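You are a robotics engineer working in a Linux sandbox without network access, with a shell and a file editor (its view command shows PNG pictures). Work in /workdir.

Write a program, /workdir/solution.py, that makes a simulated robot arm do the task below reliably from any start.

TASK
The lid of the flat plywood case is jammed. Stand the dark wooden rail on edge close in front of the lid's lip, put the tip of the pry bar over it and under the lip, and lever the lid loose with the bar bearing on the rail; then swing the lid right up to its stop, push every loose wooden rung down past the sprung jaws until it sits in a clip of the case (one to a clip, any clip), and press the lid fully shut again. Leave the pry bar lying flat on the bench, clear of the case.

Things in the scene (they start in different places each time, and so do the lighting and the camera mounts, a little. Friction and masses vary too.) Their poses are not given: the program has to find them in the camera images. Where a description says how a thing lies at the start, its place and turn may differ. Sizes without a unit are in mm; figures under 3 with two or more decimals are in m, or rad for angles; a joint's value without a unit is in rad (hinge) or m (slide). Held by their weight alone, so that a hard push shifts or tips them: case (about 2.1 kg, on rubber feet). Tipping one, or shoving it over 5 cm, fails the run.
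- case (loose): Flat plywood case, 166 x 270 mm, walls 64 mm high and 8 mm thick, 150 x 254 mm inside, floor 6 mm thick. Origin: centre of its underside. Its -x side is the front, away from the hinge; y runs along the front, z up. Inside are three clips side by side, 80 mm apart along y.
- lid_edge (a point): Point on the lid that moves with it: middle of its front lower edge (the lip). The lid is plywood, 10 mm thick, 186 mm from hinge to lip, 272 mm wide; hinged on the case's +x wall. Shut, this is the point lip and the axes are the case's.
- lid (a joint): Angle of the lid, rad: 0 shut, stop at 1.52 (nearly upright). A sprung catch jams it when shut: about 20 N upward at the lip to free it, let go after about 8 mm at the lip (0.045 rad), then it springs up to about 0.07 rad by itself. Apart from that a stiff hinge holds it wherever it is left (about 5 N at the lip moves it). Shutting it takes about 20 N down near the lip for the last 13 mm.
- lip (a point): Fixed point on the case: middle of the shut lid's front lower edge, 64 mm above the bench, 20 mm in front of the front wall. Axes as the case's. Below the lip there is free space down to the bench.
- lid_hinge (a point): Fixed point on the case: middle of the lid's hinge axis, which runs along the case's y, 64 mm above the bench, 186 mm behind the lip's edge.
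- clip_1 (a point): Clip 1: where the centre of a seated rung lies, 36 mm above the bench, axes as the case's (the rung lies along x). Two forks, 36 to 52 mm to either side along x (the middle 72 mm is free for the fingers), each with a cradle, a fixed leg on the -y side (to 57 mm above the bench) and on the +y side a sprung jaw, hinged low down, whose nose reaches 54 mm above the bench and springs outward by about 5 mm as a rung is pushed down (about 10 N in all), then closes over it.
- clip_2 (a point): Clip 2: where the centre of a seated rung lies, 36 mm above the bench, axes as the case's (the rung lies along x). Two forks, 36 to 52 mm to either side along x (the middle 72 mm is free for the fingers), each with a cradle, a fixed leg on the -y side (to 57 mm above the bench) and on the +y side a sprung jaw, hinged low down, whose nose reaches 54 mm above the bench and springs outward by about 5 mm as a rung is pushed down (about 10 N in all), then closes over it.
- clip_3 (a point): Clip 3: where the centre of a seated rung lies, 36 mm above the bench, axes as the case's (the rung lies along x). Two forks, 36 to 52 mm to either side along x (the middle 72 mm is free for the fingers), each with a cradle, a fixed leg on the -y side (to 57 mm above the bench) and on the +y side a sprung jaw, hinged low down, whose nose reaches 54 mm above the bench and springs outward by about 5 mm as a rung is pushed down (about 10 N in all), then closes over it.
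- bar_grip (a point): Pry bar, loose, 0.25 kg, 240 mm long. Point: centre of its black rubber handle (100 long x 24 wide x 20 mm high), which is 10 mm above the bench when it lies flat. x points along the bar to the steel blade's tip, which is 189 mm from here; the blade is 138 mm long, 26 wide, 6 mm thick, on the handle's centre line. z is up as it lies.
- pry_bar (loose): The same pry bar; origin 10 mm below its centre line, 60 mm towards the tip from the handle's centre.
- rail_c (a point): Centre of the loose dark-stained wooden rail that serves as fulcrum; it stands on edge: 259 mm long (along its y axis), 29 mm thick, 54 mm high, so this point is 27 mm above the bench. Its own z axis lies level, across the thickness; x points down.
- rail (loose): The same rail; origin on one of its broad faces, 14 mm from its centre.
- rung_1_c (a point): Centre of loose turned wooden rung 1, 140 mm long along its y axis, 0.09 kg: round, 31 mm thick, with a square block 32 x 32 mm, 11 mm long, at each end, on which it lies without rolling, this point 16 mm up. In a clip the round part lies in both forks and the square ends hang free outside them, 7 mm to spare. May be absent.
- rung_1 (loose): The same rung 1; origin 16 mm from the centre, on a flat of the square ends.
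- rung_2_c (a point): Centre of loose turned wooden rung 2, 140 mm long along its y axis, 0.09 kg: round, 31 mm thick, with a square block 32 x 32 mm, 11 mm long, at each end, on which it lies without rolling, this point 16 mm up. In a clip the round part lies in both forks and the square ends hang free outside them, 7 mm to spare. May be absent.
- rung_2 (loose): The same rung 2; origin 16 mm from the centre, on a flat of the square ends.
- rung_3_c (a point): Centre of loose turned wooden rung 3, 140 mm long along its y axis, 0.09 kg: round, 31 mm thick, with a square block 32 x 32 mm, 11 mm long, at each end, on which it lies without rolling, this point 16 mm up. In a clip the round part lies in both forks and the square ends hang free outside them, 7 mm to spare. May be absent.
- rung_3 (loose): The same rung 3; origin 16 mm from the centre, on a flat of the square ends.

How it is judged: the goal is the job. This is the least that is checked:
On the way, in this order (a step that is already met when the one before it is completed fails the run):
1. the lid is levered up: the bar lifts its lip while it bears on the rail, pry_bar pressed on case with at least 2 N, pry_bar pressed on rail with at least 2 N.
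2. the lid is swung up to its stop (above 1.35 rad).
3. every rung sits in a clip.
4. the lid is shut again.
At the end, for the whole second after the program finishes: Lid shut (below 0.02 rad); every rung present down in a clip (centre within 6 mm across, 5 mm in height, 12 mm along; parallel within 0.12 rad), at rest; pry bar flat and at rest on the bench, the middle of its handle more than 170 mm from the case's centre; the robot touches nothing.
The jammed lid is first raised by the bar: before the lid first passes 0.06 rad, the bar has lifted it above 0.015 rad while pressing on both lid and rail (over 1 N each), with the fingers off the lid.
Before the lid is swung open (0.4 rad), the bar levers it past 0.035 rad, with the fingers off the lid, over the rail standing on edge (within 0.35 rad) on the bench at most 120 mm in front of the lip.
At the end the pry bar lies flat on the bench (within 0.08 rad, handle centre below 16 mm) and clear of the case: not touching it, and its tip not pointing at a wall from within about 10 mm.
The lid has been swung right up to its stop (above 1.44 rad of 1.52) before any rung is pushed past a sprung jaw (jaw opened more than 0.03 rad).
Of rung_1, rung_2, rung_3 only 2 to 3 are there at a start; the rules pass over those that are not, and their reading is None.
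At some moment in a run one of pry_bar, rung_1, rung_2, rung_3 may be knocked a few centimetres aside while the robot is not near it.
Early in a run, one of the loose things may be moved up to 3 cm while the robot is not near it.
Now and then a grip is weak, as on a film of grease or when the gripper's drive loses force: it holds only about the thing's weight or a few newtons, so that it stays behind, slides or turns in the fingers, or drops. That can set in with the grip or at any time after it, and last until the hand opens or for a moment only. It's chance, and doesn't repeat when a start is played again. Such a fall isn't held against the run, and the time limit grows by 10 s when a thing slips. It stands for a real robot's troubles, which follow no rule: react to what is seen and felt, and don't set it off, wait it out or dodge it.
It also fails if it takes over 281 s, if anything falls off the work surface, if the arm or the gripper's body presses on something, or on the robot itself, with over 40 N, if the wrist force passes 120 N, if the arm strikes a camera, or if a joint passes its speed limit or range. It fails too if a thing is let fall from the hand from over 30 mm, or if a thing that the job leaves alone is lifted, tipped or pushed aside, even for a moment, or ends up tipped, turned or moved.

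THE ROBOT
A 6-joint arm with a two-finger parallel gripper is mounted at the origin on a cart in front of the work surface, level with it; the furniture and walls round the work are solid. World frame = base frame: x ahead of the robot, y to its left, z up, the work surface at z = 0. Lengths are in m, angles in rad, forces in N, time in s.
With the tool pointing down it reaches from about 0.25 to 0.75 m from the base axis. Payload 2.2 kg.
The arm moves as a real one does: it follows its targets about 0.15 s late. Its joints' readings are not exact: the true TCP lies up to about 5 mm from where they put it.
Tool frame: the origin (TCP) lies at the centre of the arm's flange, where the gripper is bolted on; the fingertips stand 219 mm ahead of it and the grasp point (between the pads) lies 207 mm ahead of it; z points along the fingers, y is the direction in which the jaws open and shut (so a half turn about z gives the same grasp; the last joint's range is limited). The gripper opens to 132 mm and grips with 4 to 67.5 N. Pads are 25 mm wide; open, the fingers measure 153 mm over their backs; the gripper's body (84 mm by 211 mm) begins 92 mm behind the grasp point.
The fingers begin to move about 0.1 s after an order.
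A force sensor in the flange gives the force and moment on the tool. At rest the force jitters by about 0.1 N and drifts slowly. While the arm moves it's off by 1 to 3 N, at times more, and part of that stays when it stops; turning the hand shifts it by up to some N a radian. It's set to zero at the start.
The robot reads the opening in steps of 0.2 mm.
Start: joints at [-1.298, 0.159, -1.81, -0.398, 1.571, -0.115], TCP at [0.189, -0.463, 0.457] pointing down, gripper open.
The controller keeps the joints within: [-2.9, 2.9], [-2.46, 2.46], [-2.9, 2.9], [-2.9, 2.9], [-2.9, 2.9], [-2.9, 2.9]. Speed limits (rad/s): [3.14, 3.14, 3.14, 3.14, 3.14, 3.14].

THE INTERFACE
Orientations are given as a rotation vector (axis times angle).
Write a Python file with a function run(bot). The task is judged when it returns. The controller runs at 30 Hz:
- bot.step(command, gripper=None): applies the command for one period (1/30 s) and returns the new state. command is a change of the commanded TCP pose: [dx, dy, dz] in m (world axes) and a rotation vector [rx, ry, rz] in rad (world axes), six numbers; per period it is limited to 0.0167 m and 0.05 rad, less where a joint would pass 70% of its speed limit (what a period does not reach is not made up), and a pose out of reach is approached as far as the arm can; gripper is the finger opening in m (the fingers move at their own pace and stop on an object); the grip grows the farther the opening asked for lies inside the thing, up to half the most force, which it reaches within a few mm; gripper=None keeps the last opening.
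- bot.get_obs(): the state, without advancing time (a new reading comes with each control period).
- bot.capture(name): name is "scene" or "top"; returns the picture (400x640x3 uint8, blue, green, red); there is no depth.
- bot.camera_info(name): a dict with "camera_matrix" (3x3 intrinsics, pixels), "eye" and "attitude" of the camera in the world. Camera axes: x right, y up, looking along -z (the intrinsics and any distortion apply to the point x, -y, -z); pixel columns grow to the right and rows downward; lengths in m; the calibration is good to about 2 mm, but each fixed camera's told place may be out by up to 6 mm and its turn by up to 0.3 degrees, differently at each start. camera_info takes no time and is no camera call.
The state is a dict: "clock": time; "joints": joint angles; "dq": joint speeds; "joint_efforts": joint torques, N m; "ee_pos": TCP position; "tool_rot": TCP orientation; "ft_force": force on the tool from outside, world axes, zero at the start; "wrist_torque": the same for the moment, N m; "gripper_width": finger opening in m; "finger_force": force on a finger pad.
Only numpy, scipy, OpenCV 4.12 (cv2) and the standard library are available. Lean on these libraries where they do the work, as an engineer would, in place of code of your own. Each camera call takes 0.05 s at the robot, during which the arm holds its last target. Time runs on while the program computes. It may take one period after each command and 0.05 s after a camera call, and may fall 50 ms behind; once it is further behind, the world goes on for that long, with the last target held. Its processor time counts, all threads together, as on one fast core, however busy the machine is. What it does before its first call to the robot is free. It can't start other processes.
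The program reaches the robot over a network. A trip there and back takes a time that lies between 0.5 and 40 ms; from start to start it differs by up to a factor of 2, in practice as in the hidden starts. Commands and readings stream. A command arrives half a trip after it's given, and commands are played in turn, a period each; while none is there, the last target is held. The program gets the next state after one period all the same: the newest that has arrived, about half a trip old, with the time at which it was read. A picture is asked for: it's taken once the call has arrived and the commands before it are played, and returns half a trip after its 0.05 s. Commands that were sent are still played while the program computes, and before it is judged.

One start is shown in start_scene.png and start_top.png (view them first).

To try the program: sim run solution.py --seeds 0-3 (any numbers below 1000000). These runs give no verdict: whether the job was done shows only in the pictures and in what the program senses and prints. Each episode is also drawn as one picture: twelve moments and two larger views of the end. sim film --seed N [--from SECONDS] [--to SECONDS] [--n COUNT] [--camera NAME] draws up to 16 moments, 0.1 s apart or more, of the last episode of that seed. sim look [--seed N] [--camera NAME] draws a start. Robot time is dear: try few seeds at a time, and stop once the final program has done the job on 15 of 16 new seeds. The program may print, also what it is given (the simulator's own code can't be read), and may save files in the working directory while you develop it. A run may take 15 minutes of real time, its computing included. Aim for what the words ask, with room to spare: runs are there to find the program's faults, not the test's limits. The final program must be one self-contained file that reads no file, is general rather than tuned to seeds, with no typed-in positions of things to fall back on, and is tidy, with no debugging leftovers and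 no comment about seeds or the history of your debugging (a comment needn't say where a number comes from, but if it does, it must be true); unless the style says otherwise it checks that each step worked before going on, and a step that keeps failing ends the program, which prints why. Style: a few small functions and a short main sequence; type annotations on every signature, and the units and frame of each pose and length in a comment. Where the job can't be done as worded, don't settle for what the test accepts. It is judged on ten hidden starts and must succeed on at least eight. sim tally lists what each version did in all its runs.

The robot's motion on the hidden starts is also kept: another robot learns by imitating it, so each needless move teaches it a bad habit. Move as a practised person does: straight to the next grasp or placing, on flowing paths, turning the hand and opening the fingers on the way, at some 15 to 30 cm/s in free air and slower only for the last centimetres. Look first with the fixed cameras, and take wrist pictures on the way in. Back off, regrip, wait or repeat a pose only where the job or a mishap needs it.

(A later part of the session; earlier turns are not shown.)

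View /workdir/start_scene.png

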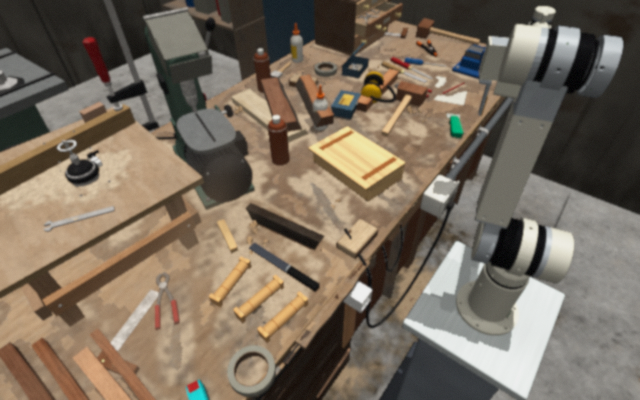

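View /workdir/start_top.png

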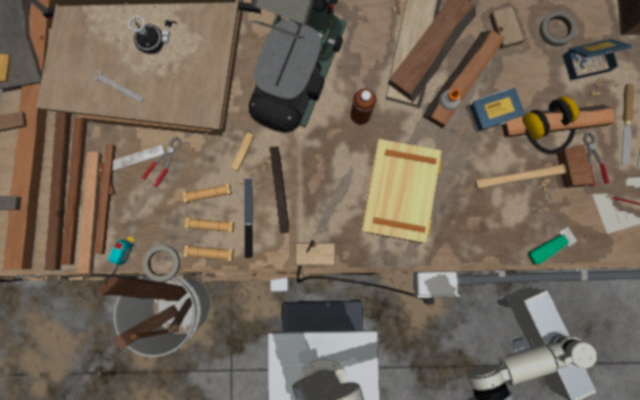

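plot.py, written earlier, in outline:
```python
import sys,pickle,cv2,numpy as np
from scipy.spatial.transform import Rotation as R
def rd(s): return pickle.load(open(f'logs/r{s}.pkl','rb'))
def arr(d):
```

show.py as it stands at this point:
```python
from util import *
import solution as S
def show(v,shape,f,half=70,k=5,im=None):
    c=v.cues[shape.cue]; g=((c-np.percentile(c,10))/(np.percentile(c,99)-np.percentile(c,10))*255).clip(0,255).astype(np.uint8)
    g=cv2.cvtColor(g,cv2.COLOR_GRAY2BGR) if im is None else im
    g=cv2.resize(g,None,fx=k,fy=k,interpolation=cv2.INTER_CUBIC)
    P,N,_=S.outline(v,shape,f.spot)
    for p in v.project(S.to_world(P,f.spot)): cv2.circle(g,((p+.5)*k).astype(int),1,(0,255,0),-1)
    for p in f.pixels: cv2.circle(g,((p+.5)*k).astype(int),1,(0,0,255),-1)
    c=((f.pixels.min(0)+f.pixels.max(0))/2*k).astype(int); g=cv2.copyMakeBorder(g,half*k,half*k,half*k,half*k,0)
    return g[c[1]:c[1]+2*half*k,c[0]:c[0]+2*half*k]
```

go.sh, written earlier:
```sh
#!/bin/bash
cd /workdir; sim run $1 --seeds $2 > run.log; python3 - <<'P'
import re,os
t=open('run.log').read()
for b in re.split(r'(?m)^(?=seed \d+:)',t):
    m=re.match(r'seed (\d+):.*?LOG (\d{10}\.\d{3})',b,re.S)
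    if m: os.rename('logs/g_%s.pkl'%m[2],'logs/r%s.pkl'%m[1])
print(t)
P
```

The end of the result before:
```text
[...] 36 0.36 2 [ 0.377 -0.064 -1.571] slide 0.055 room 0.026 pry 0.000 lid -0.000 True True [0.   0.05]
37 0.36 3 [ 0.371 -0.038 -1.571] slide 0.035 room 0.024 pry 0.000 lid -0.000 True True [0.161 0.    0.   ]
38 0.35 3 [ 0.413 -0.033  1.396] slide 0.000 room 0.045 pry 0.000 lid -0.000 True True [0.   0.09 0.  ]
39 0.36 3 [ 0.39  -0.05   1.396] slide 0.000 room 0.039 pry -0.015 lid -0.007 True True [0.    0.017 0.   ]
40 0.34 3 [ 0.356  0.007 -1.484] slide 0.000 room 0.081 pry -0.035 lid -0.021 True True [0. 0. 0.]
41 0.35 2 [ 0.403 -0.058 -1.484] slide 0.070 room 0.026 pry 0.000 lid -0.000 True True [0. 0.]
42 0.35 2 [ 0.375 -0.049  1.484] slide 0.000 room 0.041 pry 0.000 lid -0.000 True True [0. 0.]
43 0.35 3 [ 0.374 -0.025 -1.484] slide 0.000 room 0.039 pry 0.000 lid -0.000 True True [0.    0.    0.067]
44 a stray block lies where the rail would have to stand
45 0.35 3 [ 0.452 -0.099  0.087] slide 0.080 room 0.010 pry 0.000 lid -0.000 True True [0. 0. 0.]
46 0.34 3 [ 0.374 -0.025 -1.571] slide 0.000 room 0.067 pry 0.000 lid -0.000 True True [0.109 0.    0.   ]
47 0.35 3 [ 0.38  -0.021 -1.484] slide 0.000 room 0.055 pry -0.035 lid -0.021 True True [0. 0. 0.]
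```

```bash
cd /workdir; ./go.sh dev.py 4; python3 plot.py 4; ls pics
```

View /workdir/pics/p.png

```text
seed 4: ran (46.84 s, 0.47 s of it while the program computed)
  peaks (forces smoothed over 0.04 s; joint_speed as a share of its limit): {'wrist_N': 40.96, 'joint_speed': 0.6}
  printed:
    lid 0.06 [ 0.0037 -0.0022  0.0005  0.0007] -0.003208093670995272
    [ 0.0037 -0.002   0.0012  0.0004]
    case [ 1.0043 -0.9769 -4.9978] 0.8947368421052632 0.953125 1.52
    case [ 1.0255 -0.9491 -4.2992] 0.8771929824561403 0.953125 1.52
    Traceback (most recent call last):
      File "/workdir/rec.py", line 15, in wrap
        try: fn(r)
             ~~^^^
      File "/workdir/solution.py", line 972, in run
        seat_rung(arm, bench, rung, y, way_out)
        ~~~~~~~~~^^^^^^^^^^^^^^^^^^^^^^^^^^^^^^
      File "/workdir/solution.py", line 943, in seat_rung
        reach(arm, bench, rung, [(hover, FAST), (near, BRISK), (grasp, SLOW)], 0.05, way_out)
        ~~~~~^^^^^^^^^^^^^^^^^^^^^^^^^^^^^^^^^^^^^^^^^^^^^^^^^^^^^^^^^^^^^^^^^^^^^^^^^^^^^^^^
      File "/workdir/solution.py", line 646, in reach
        arm.follow(path[:leave])
        ~~~~~~~~~~^^^^^^^^^^^^^^
      File "/workdir/solution.py", line 566, in follow
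        raise Mishap("the hand bumped into something")
    solution.Mishap: the hand bumped into something
    
    LOG 1799219736.102
seed 4 drawn, picture: /workdir/pics/film_53_4.png
1 run

a.png
b.png
film_51_0.png
film_52_0.png
film_53_4.png
look_1.png
look_2.png
m0.png
m1.png
p.png
part_0_0.png
```

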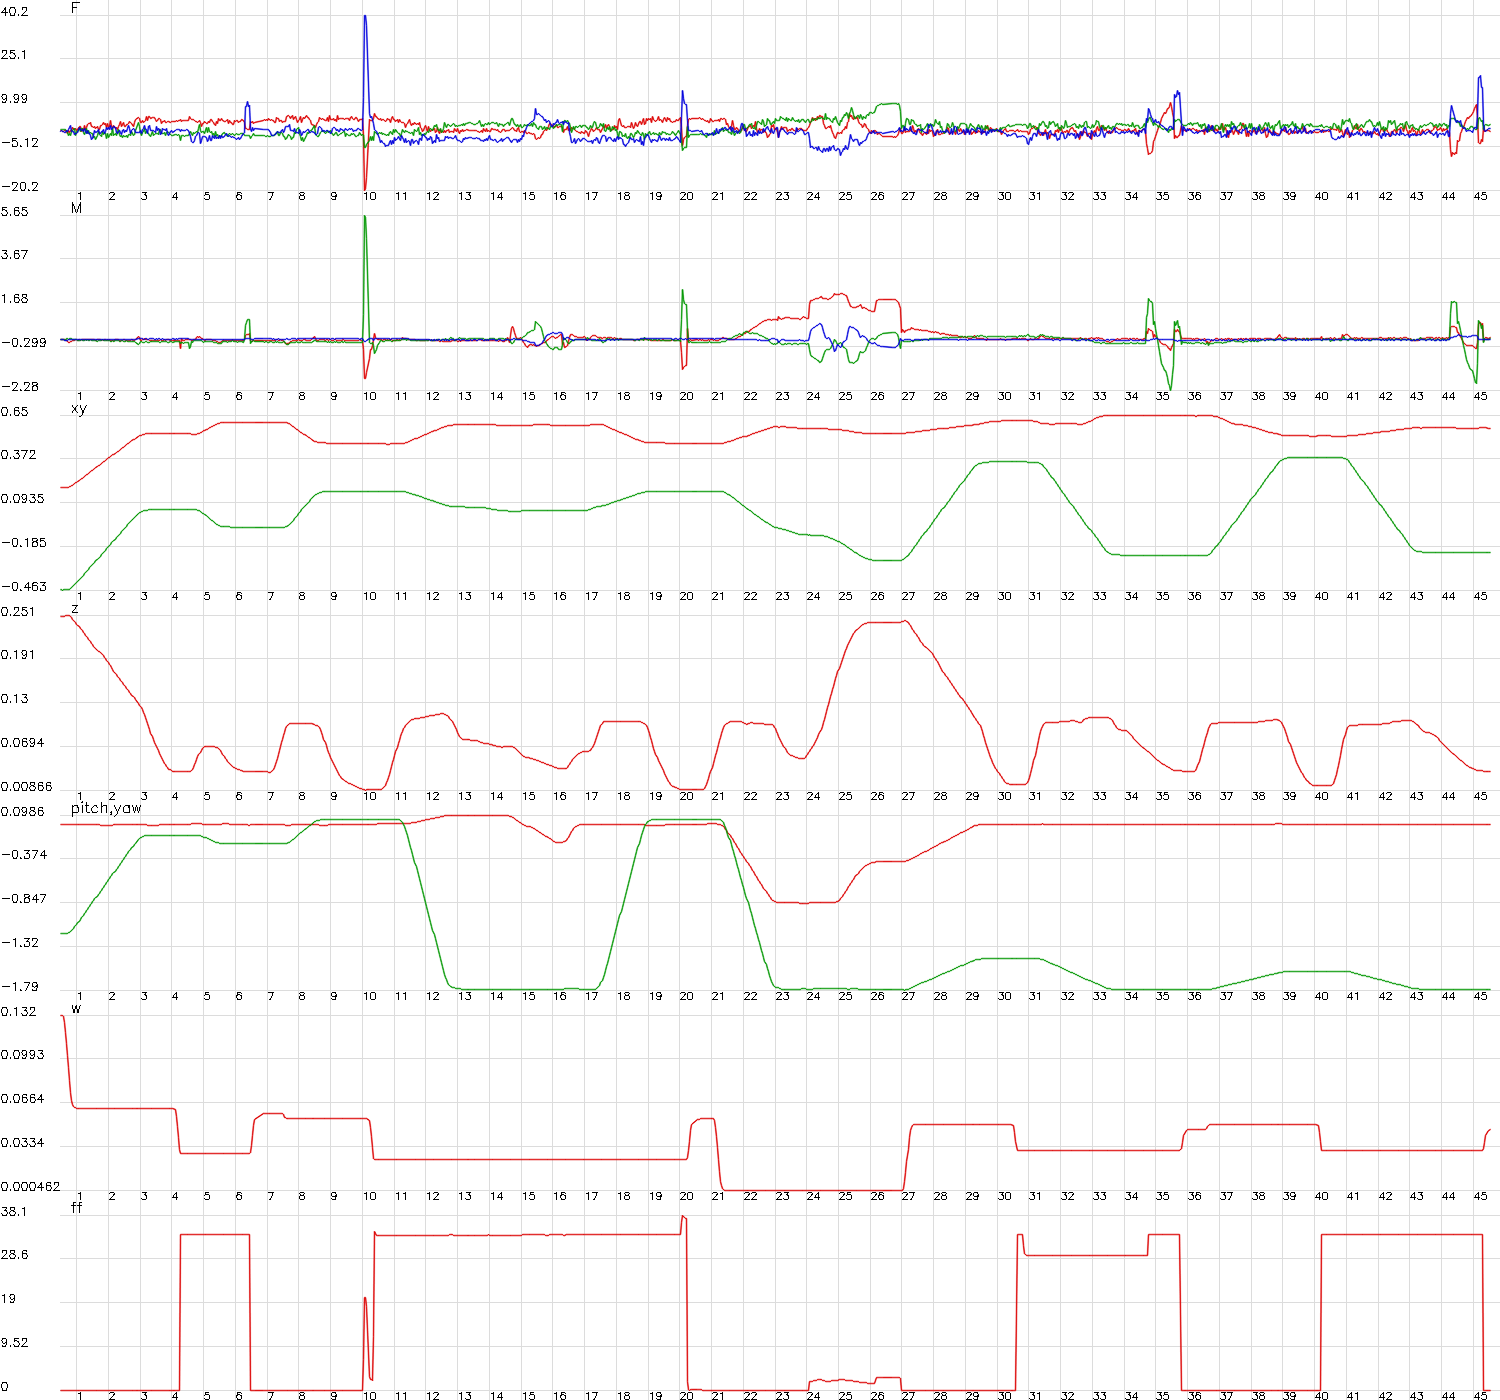

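```bash
cd /workdir; wc -l solution.py; python3 - <<'E'
from plot import *
d=rd(4); ims=d['im']; A=arr(d); t=A['clock']
print([(k,i['name'][0],round(i['obs']['clock'],1)) for k,i in enumerate(ims)])
T=[i for i in ims if i['name']=='top']
o=[cv2.resize(i['im'][110:260,320:470],None,fx=3.3,fy=3.3,interpolation=cv2.INTER_CUBIC) for i in T[-6:]]
cv2.imwrite('pics/a.png',np.vstack([np.hstack(o[:3]),np.hstack(o[3:])]))
m=((t>12.5)&(t<17.5))|((t>23)&(t<27.5))|((t>33)&(t<36.5))|((t>43)&(t<46))
tt=np.arange(m.sum())/30
plot(tt,[('F',A['ft_force'][m]),('M',A['wrist_torque'][m]),('z',A['gp'][m,2].clip(0,.11)),('x',A['gp'][m,0]),('y',A['gp'][m,1]),('pitch',A['eul'][m,1])],'pics/p.png')
E
```

View /workdir/pics/film_53_4.png

View /workdir/pics/a.png

View /workdir/pics/p.png

```text
974 solution.py
[(0, 't', 0.1), (1, 's', 0.1), (2, 's', 2.9), (3, 't', 4.1), (4, 's', 6.7), (5, 't', 6.7), (6, 's', 6.9), (7, 's', 8.5), (8, 't', 10.2), (9, 't', 13.3), (10, 't', 20.4), (11, 's', 20.5), (12, 't', 26.4), (13, 's', 26.6), (14, 's', 26.7), (15, 's', 29.3), (16, 't', 30.5), (17, 's', 35.9), (18, 's', 38.9), (19, 't', 40.1), (20, 's', 45.5)]
```

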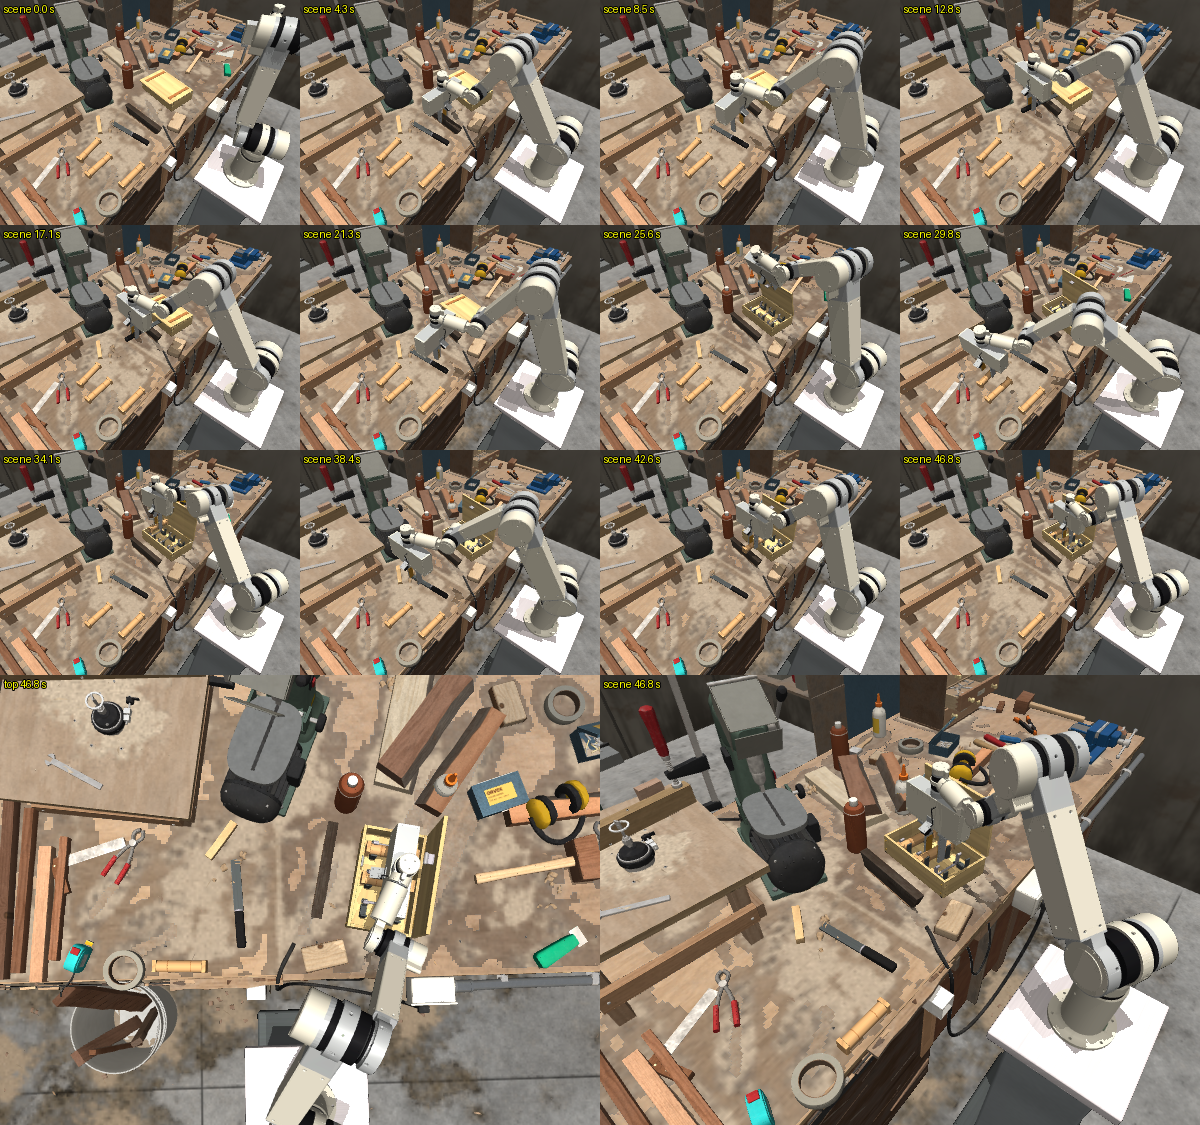

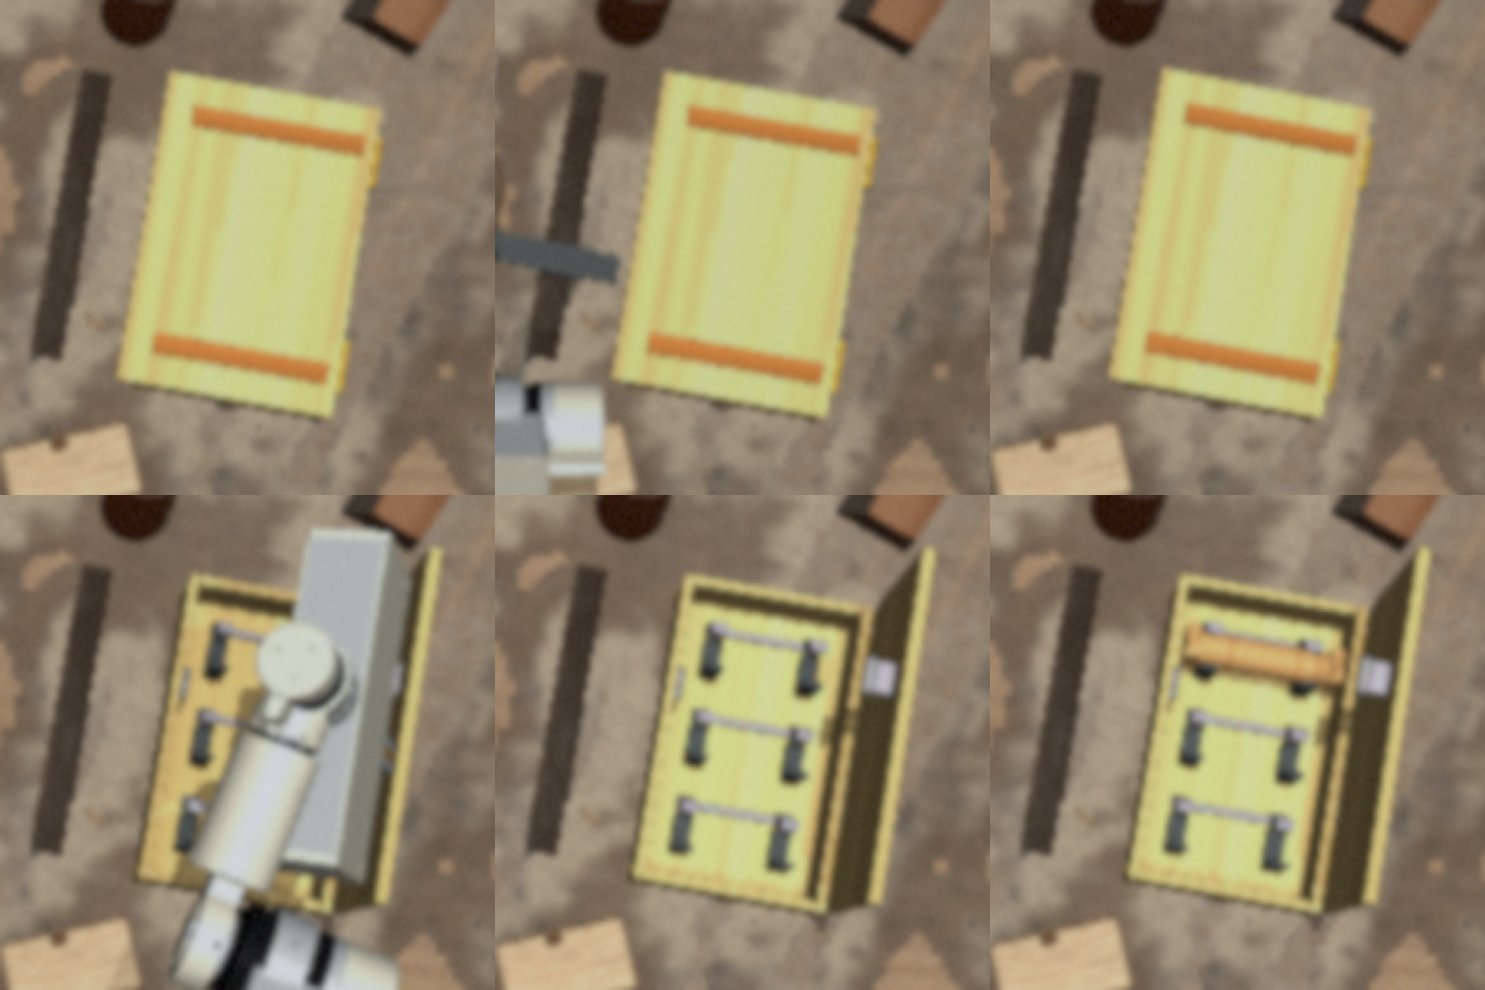

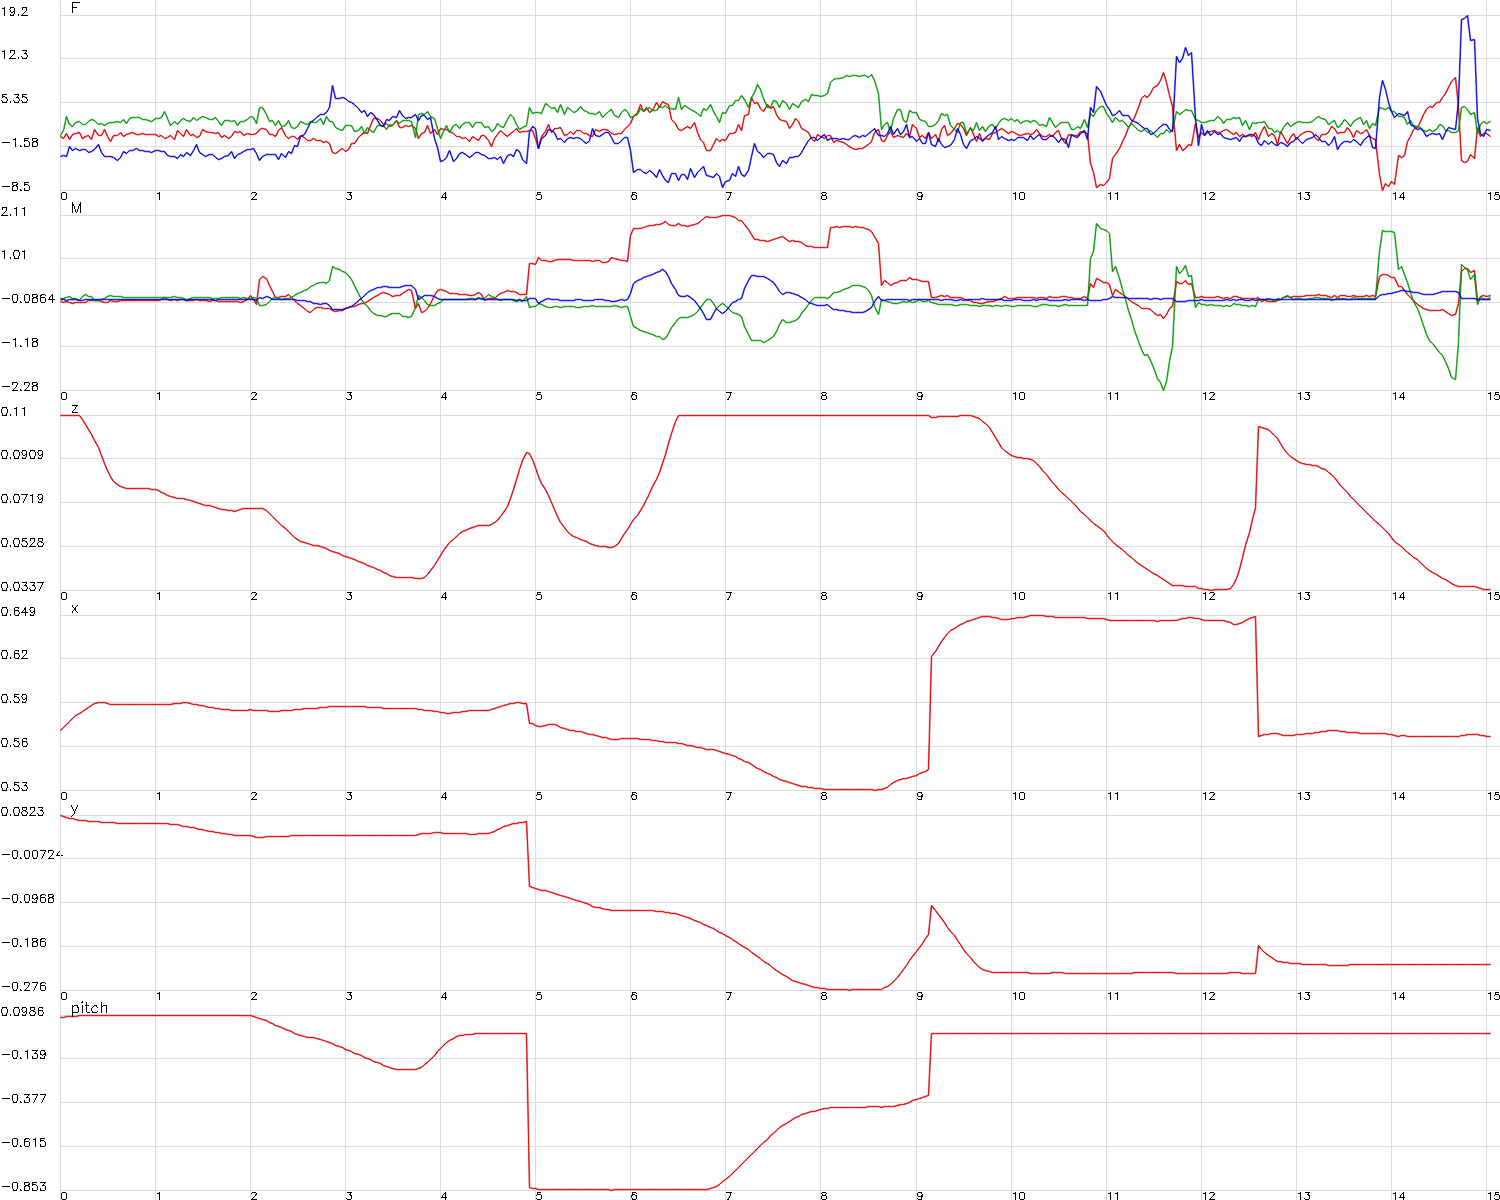

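```bash
cd /workdir; cat > an.py <<'E'
from plot import *
from show import *
np.set_printoptions(precision=4,suppress=True,linewidth=200)
class B:
    def __init__(s,d): s.d=d;s.k=-1
    def capture(s,n): s.k+=1; return s.d['im'][s.k]['im']
    def camera_info(s,n): return [i for i in s.d['im'] if i['name']==n][0]['info']
def setup(seed):
    d=rd(seed); b=S.Bench(B(d)); V=[S.View(i['im'],i['info'],b.scene_shift*(i['name']=='scene')) for i in d['im']]
    return d,b,V,arr(d)
E
python3 - <<'E'
from an import *
d,b,V,A=setup(4); t=A['clock']
g=np.arange(-.03,.16,.005)
for k in (0,1,10,11): print(k,S.lid_angle([V[k]],b.case,S.lid_shape,g))
print(b.bar.spot,S.find_bar(V[5]),S.find_bar(V[3]),S.find_bar(V[12]))
for k in (2,4,7,14,15,17,18,20):
  out=[]
  for th in [b.rail,b.bar]+b.rungs:
    m=th.mark; kept=V[k].edges(th.shape.cue,m.pixels,m.normals)[:,0]>.45*m.strengths; out.append('%.2f/%.2f'%(kept[~m.on_end].mean(),kept[m.on_end].mean()))
  print(k,out)
for i in np.nonzero((t>13.2)&(t<16.6))[0][::2]:
    r=R.from_rotvec(A['tool_rot'][i]); tip=A['gp'][i]+r.apply([.161,0,.0045])
    print('%.2f'%t[i],S.to_thing(tip[:2]-[.0037,-.0022],b.case),'%.4f %.4f %.3f'%(tip[2]+.0032,A['gp'][i,2]+.0032,A['eul'][i,1]),r.inv().apply(A['ft_force'][i]).round(1),r.inv().apply(A['wrist_torque'][i]).round(2))
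k=9; o=d['im'][k]['obs']; r=R.from_rotvec(o['tool_rot']); gp=o['ee_pos']+r.apply([0,0,.207])
im=cv2.resize(d['im'][k]['im'],None,fx=10,fy=10,interpolation=cv2.INTER_CUBIC)
P=V[k].project(gp+r.apply(S.box((.08,.161),.013,(.0045,.0045)))-[.0037,-.0022,-.0032])
for p in P: cv2.circle(im,((p+.5)*10).astype(int),3,(0,0,255),-1)
c=(P.mean(0)*10).astype(int); cv2.imwrite('pics/a.png',im[c[1]-250:c[1]+250,c[0]-350:c[0]+350])
E
```

View /workdir/pics/a.png

```text
0 0.010000000000000009
1 6.938893903907228e-18
10 0.07000000000000002
11 0.06500000000000002
[0.4616 0.1481 0.0536] [0.4382 0.1632 0.0549] [0.4615 0.1481 0.0522] [0.4541 0.1656 0.0554]
2 ['0.93/0.54', '1.00/1.00', '1.00/1.00', '1.00/1.00', '1.00/1.00']
4 ['0.13/0.08', '0.01/0.43', '1.00/1.00', '1.00/1.00', '1.00/1.00']
7 ['0.02/0.23', '0.01/0.43', '1.00/1.00', '1.00/1.00', '1.00/1.00']
14 ['0.09/0.08', '0.01/0.57', '1.00/1.00', '1.00/1.00', '1.00/1.00']
15 ['0.22/0.38', '0.01/0.14', '1.00/1.00', '1.00/1.00', '1.00/1.00']
17 ['0.13/0.15', '0.01/0.57', '0.00/0.00', '1.00/1.00', '1.00/1.00']
18 ['0.06/0.08', '0.08/0.14', '0.04/0.15', '1.00/1.00', '1.00/1.00']
20 ['0.11/0.15', '0.01/0.57', '0.00/0.00', '0.00/0.00', '1.00/1.00']
13.22 [-0.1262 -0.0418] 0.0611 0.0813 0.098 [-1.8  0.1  2.8] [-0.03  0.05  0.02]
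13.29 [-0.126  -0.0416] 0.0611 0.0813 0.098 [-2.7 -0.   2.6] [-0.02  0.04  0.02]
13.42 [-0.1257 -0.0416] 0.0609 0.0812 0.098 [-2.8  0.4  2.5] [-0.03  0.03  0.02]
13.48 [-0.1257 -0.0417] 0.0608 0.0810 0.098 [-2.5  0.3  2.7] [-0.03  0.04  0.02]
13.55 [-0.1257 -0.0417] 0.0606 0.0808 0.098 [-2.1  0.2  2.8] [-0.03  0.05  0.02]
13.62 [-0.1257 -0.0417] 0.0599 0.0801 0.098 [-2.5  0.6  2.6] [-0.03  0.04  0.02]
13.68 [-0.1256 -0.0417] 0.0588 0.0790 0.098 [-3.5  1.1  2.7] [-0.05 -0.02  0.01]
13.75 [-0.1247 -0.0416] 0.0575 0.0776 0.098 [-1.4  0.2  3.3] [-0.03  0.04  0.01]
13.82 [-0.1233 -0.041 ] 0.0566 0.0768 0.098 [-1.6 -0.4  3.7] [-0.02  0.05  0.02]
13.88 [-0.1213 -0.04  ] 0.0564 0.0766 0.098 [-2.5  0.6  3.4] [-0.01  0.03  0.01]
13.95 [-0.1188 -0.0398] 0.0559 0.0761 0.098 [-2.   0.4  3.3] [-0.01  0.05  0.01]
14.02 [-0.1161 -0.0401] 0.0550 0.0752 0.098 [-2.3  0.7  1.5] [-0.03  0.03  0.01]
14.08 [-0.1134 -0.0404] 0.0542 0.0744 0.098 [-2.9 -0.3  3.2] [-0.03  0.05  0.01]
14.15 [-0.1107 -0.0406] 0.0534 0.0736 0.097 [-2.5 -0.1  3.1] [-0.02  0.06  0.01]
14.22 [-0.108  -0.0407] 0.0527 0.0729 0.097 [-2.7  0.3  3.7] [-0.01  0.04  0.03]
14.28 [-0.1055 -0.0409] 0.0521 0.0722 0.097 [-1.3  0.5  3.7] [-0.03  0.07  0.01]
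14.35 [-0.1034 -0.041 ] 0.0515 0.0716 0.097 [-2.1  0.8  3.3] [-0.03  0.07  0.01]
14.42 [-0.1019 -0.0411] 0.0513 0.0713 0.097 [-2.2 -0.3  3.8] [-0.02  0.08  0.02]
14.48 [-0.1011 -0.0409] 0.0518 0.0719 0.097 [-2.1 -0.3  2.9] [-0.    0.09  0.02]
14.55 [-0.1011 -0.0405] 0.0524 0.0726 0.098 [-2.4  0.1  2.3] [-0.02  0.02  0.02]
14.62 [-0.0994 -0.0402] 0.0533 0.0725 0.092 [-2.8  0.3  2.2] [-0.02  0.01  0.01]
14.68 [-0.0978 -0.0405] 0.0549 0.0724 0.081 [-4.3 -0.1  4.1] [ 0.04 -0.52 -0.03]
14.75 [-0.0977 -0.041 ] 0.0560 0.0714 0.068 [-3.4 -0.3  3.2] [ 0.03 -0.52 -0.06]
14.82 [-0.0978 -0.0415] 0.0560 0.0689 0.052 [-2.3  0.3  3. ] [-0.05 -0.18  0.  ]
14.88 [-0.0981 -0.0413] 0.0558 0.0662 0.037 [-2.5 -0.4  3.8] [-0.03 -0.05  0.01]
14.95 [-0.0988 -0.0409] 0.0555 0.0635 0.022 [-1.6  0.3  3.4] [-0.01 -0.05  0.01]
15.02 [-0.0994 -0.0406] 0.0554 0.0610 0.007 [-1.4  0.4  2.7] [-0.06 -0.04  0.01]
15.08 [-0.0999 -0.0402] 0.0557 0.0590 -0.008 [-1.5  0.8  1.6] [-0.11  0.13  0.03]
15.15 [-0.1005 -0.0397] 0.0560 0.0576 -0.018 [-1.9  0.6 -0.3] [-0.15  0.28  0.04]
15.22 [-0.1008 -0.0394] 0.0561 0.0568 -0.024 [-2.   1.2 -2.3] [-0.23  0.4   0.06]
15.28 [-0.1008 -0.0394] 0.0564 0.0562 -0.030 [-1.9  1.1 -3. ] [-0.34  0.3   0.11]
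15.35 [-0.1008 -0.039 ] 0.0572 0.0553 -0.040 [-1.4  1.4 -3.5] [-0.35  0.33  0.1 ]
15.42 [-0.1009 -0.0385] 0.0582 0.0543 -0.052 [-1.8  1.6 -4.6] [-0.42  0.34  0.13]
15.48 [-0.101  -0.0382] 0.0594 0.0533 -0.066 [-0.3  2.9 -6.1] [-0.71  0.46  0.22]
15.55 [-0.1011 -0.0383] 0.0605 0.0522 -0.080 [ 0.1  2.1 -6.2] [-0.64  0.43  0.2 ]
15.62 [-0.1012 -0.0383] 0.0618 0.0511 -0.094 [-0.8  2.3 -5.7] [-0.54  0.33  0.17]
15.68 [-0.1013 -0.0384] 0.0630 0.0500 -0.109 [-0.   1.2 -5.1] [-0.3   0.25  0.09]
15.75 [-0.1015 -0.0385] 0.0643 0.0489 -0.124 [-1.1  0.1 -3.9] [ 0.04  0.1  -0.01]
15.82 [-0.1017 -0.0386] 0.0655 0.0477 -0.138 [-1.1 -0.1 -3.4] [ 0.22  0.01 -0.14]
15.88 [-0.102  -0.0388] 0.0666 0.0465 -0.153 [-0.6 -2.6 -3.6] [ 0.39 -0.11 -0.19]
15.95 [-0.1023 -0.039 ] 0.0677 0.0452 -0.168 [-1.9 -2.1 -2.1] [ 0.43 -0.22 -0.23]
16.02 [-0.1026 -0.0393] 0.0687 0.0439 -0.182 [-0.9 -1.8 -2.9] [ 0.44 -0.23 -0.24]
16.08 [-0.1029 -0.0395] 0.0693 0.0428 -0.193 [-1.4 -1.3 -3.5] [ 0.38 -0.14 -0.21]
16.15 [-0.1031 -0.0396] 0.0696 0.0423 -0.199 [-1.4 -1.  -4.5] [ 0.39 -0.17 -0.23]
16.22 [-0.1031 -0.0396] 0.0698 0.0422 -0.200 [-2.2 -1.1 -3.3] [ 0.45 -0.28 -0.25]
16.28 [-0.1031 -0.0396] 0.0698 0.0422 -0.200 [-2.  -1.2 -3.4] [ 0.45 -0.3  -0.26]
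16.35 [-0.1045 -0.04  ] 0.0682 0.0417 -0.193 [-2.7  1.1 -3. ] [-0.05  0.13 -0.01]
16.42 [-0.1058 -0.0403] 0.0656 0.0423 -0.173 [-2.8  0.2 -3.8] [ 0.11  0.3  -0.07]
16.48 [-0.1059 -0.0408] 0.0637 0.0455 -0.141 [-2.7  0.3 -3.4] [ 0.19  0.07 -0.07]
16.55 [-0.1056 -0.0415] 0.0617 0.0499 -0.101 [-1.5  0.   1.6] [ 0.06 -0.23 -0.01]
```

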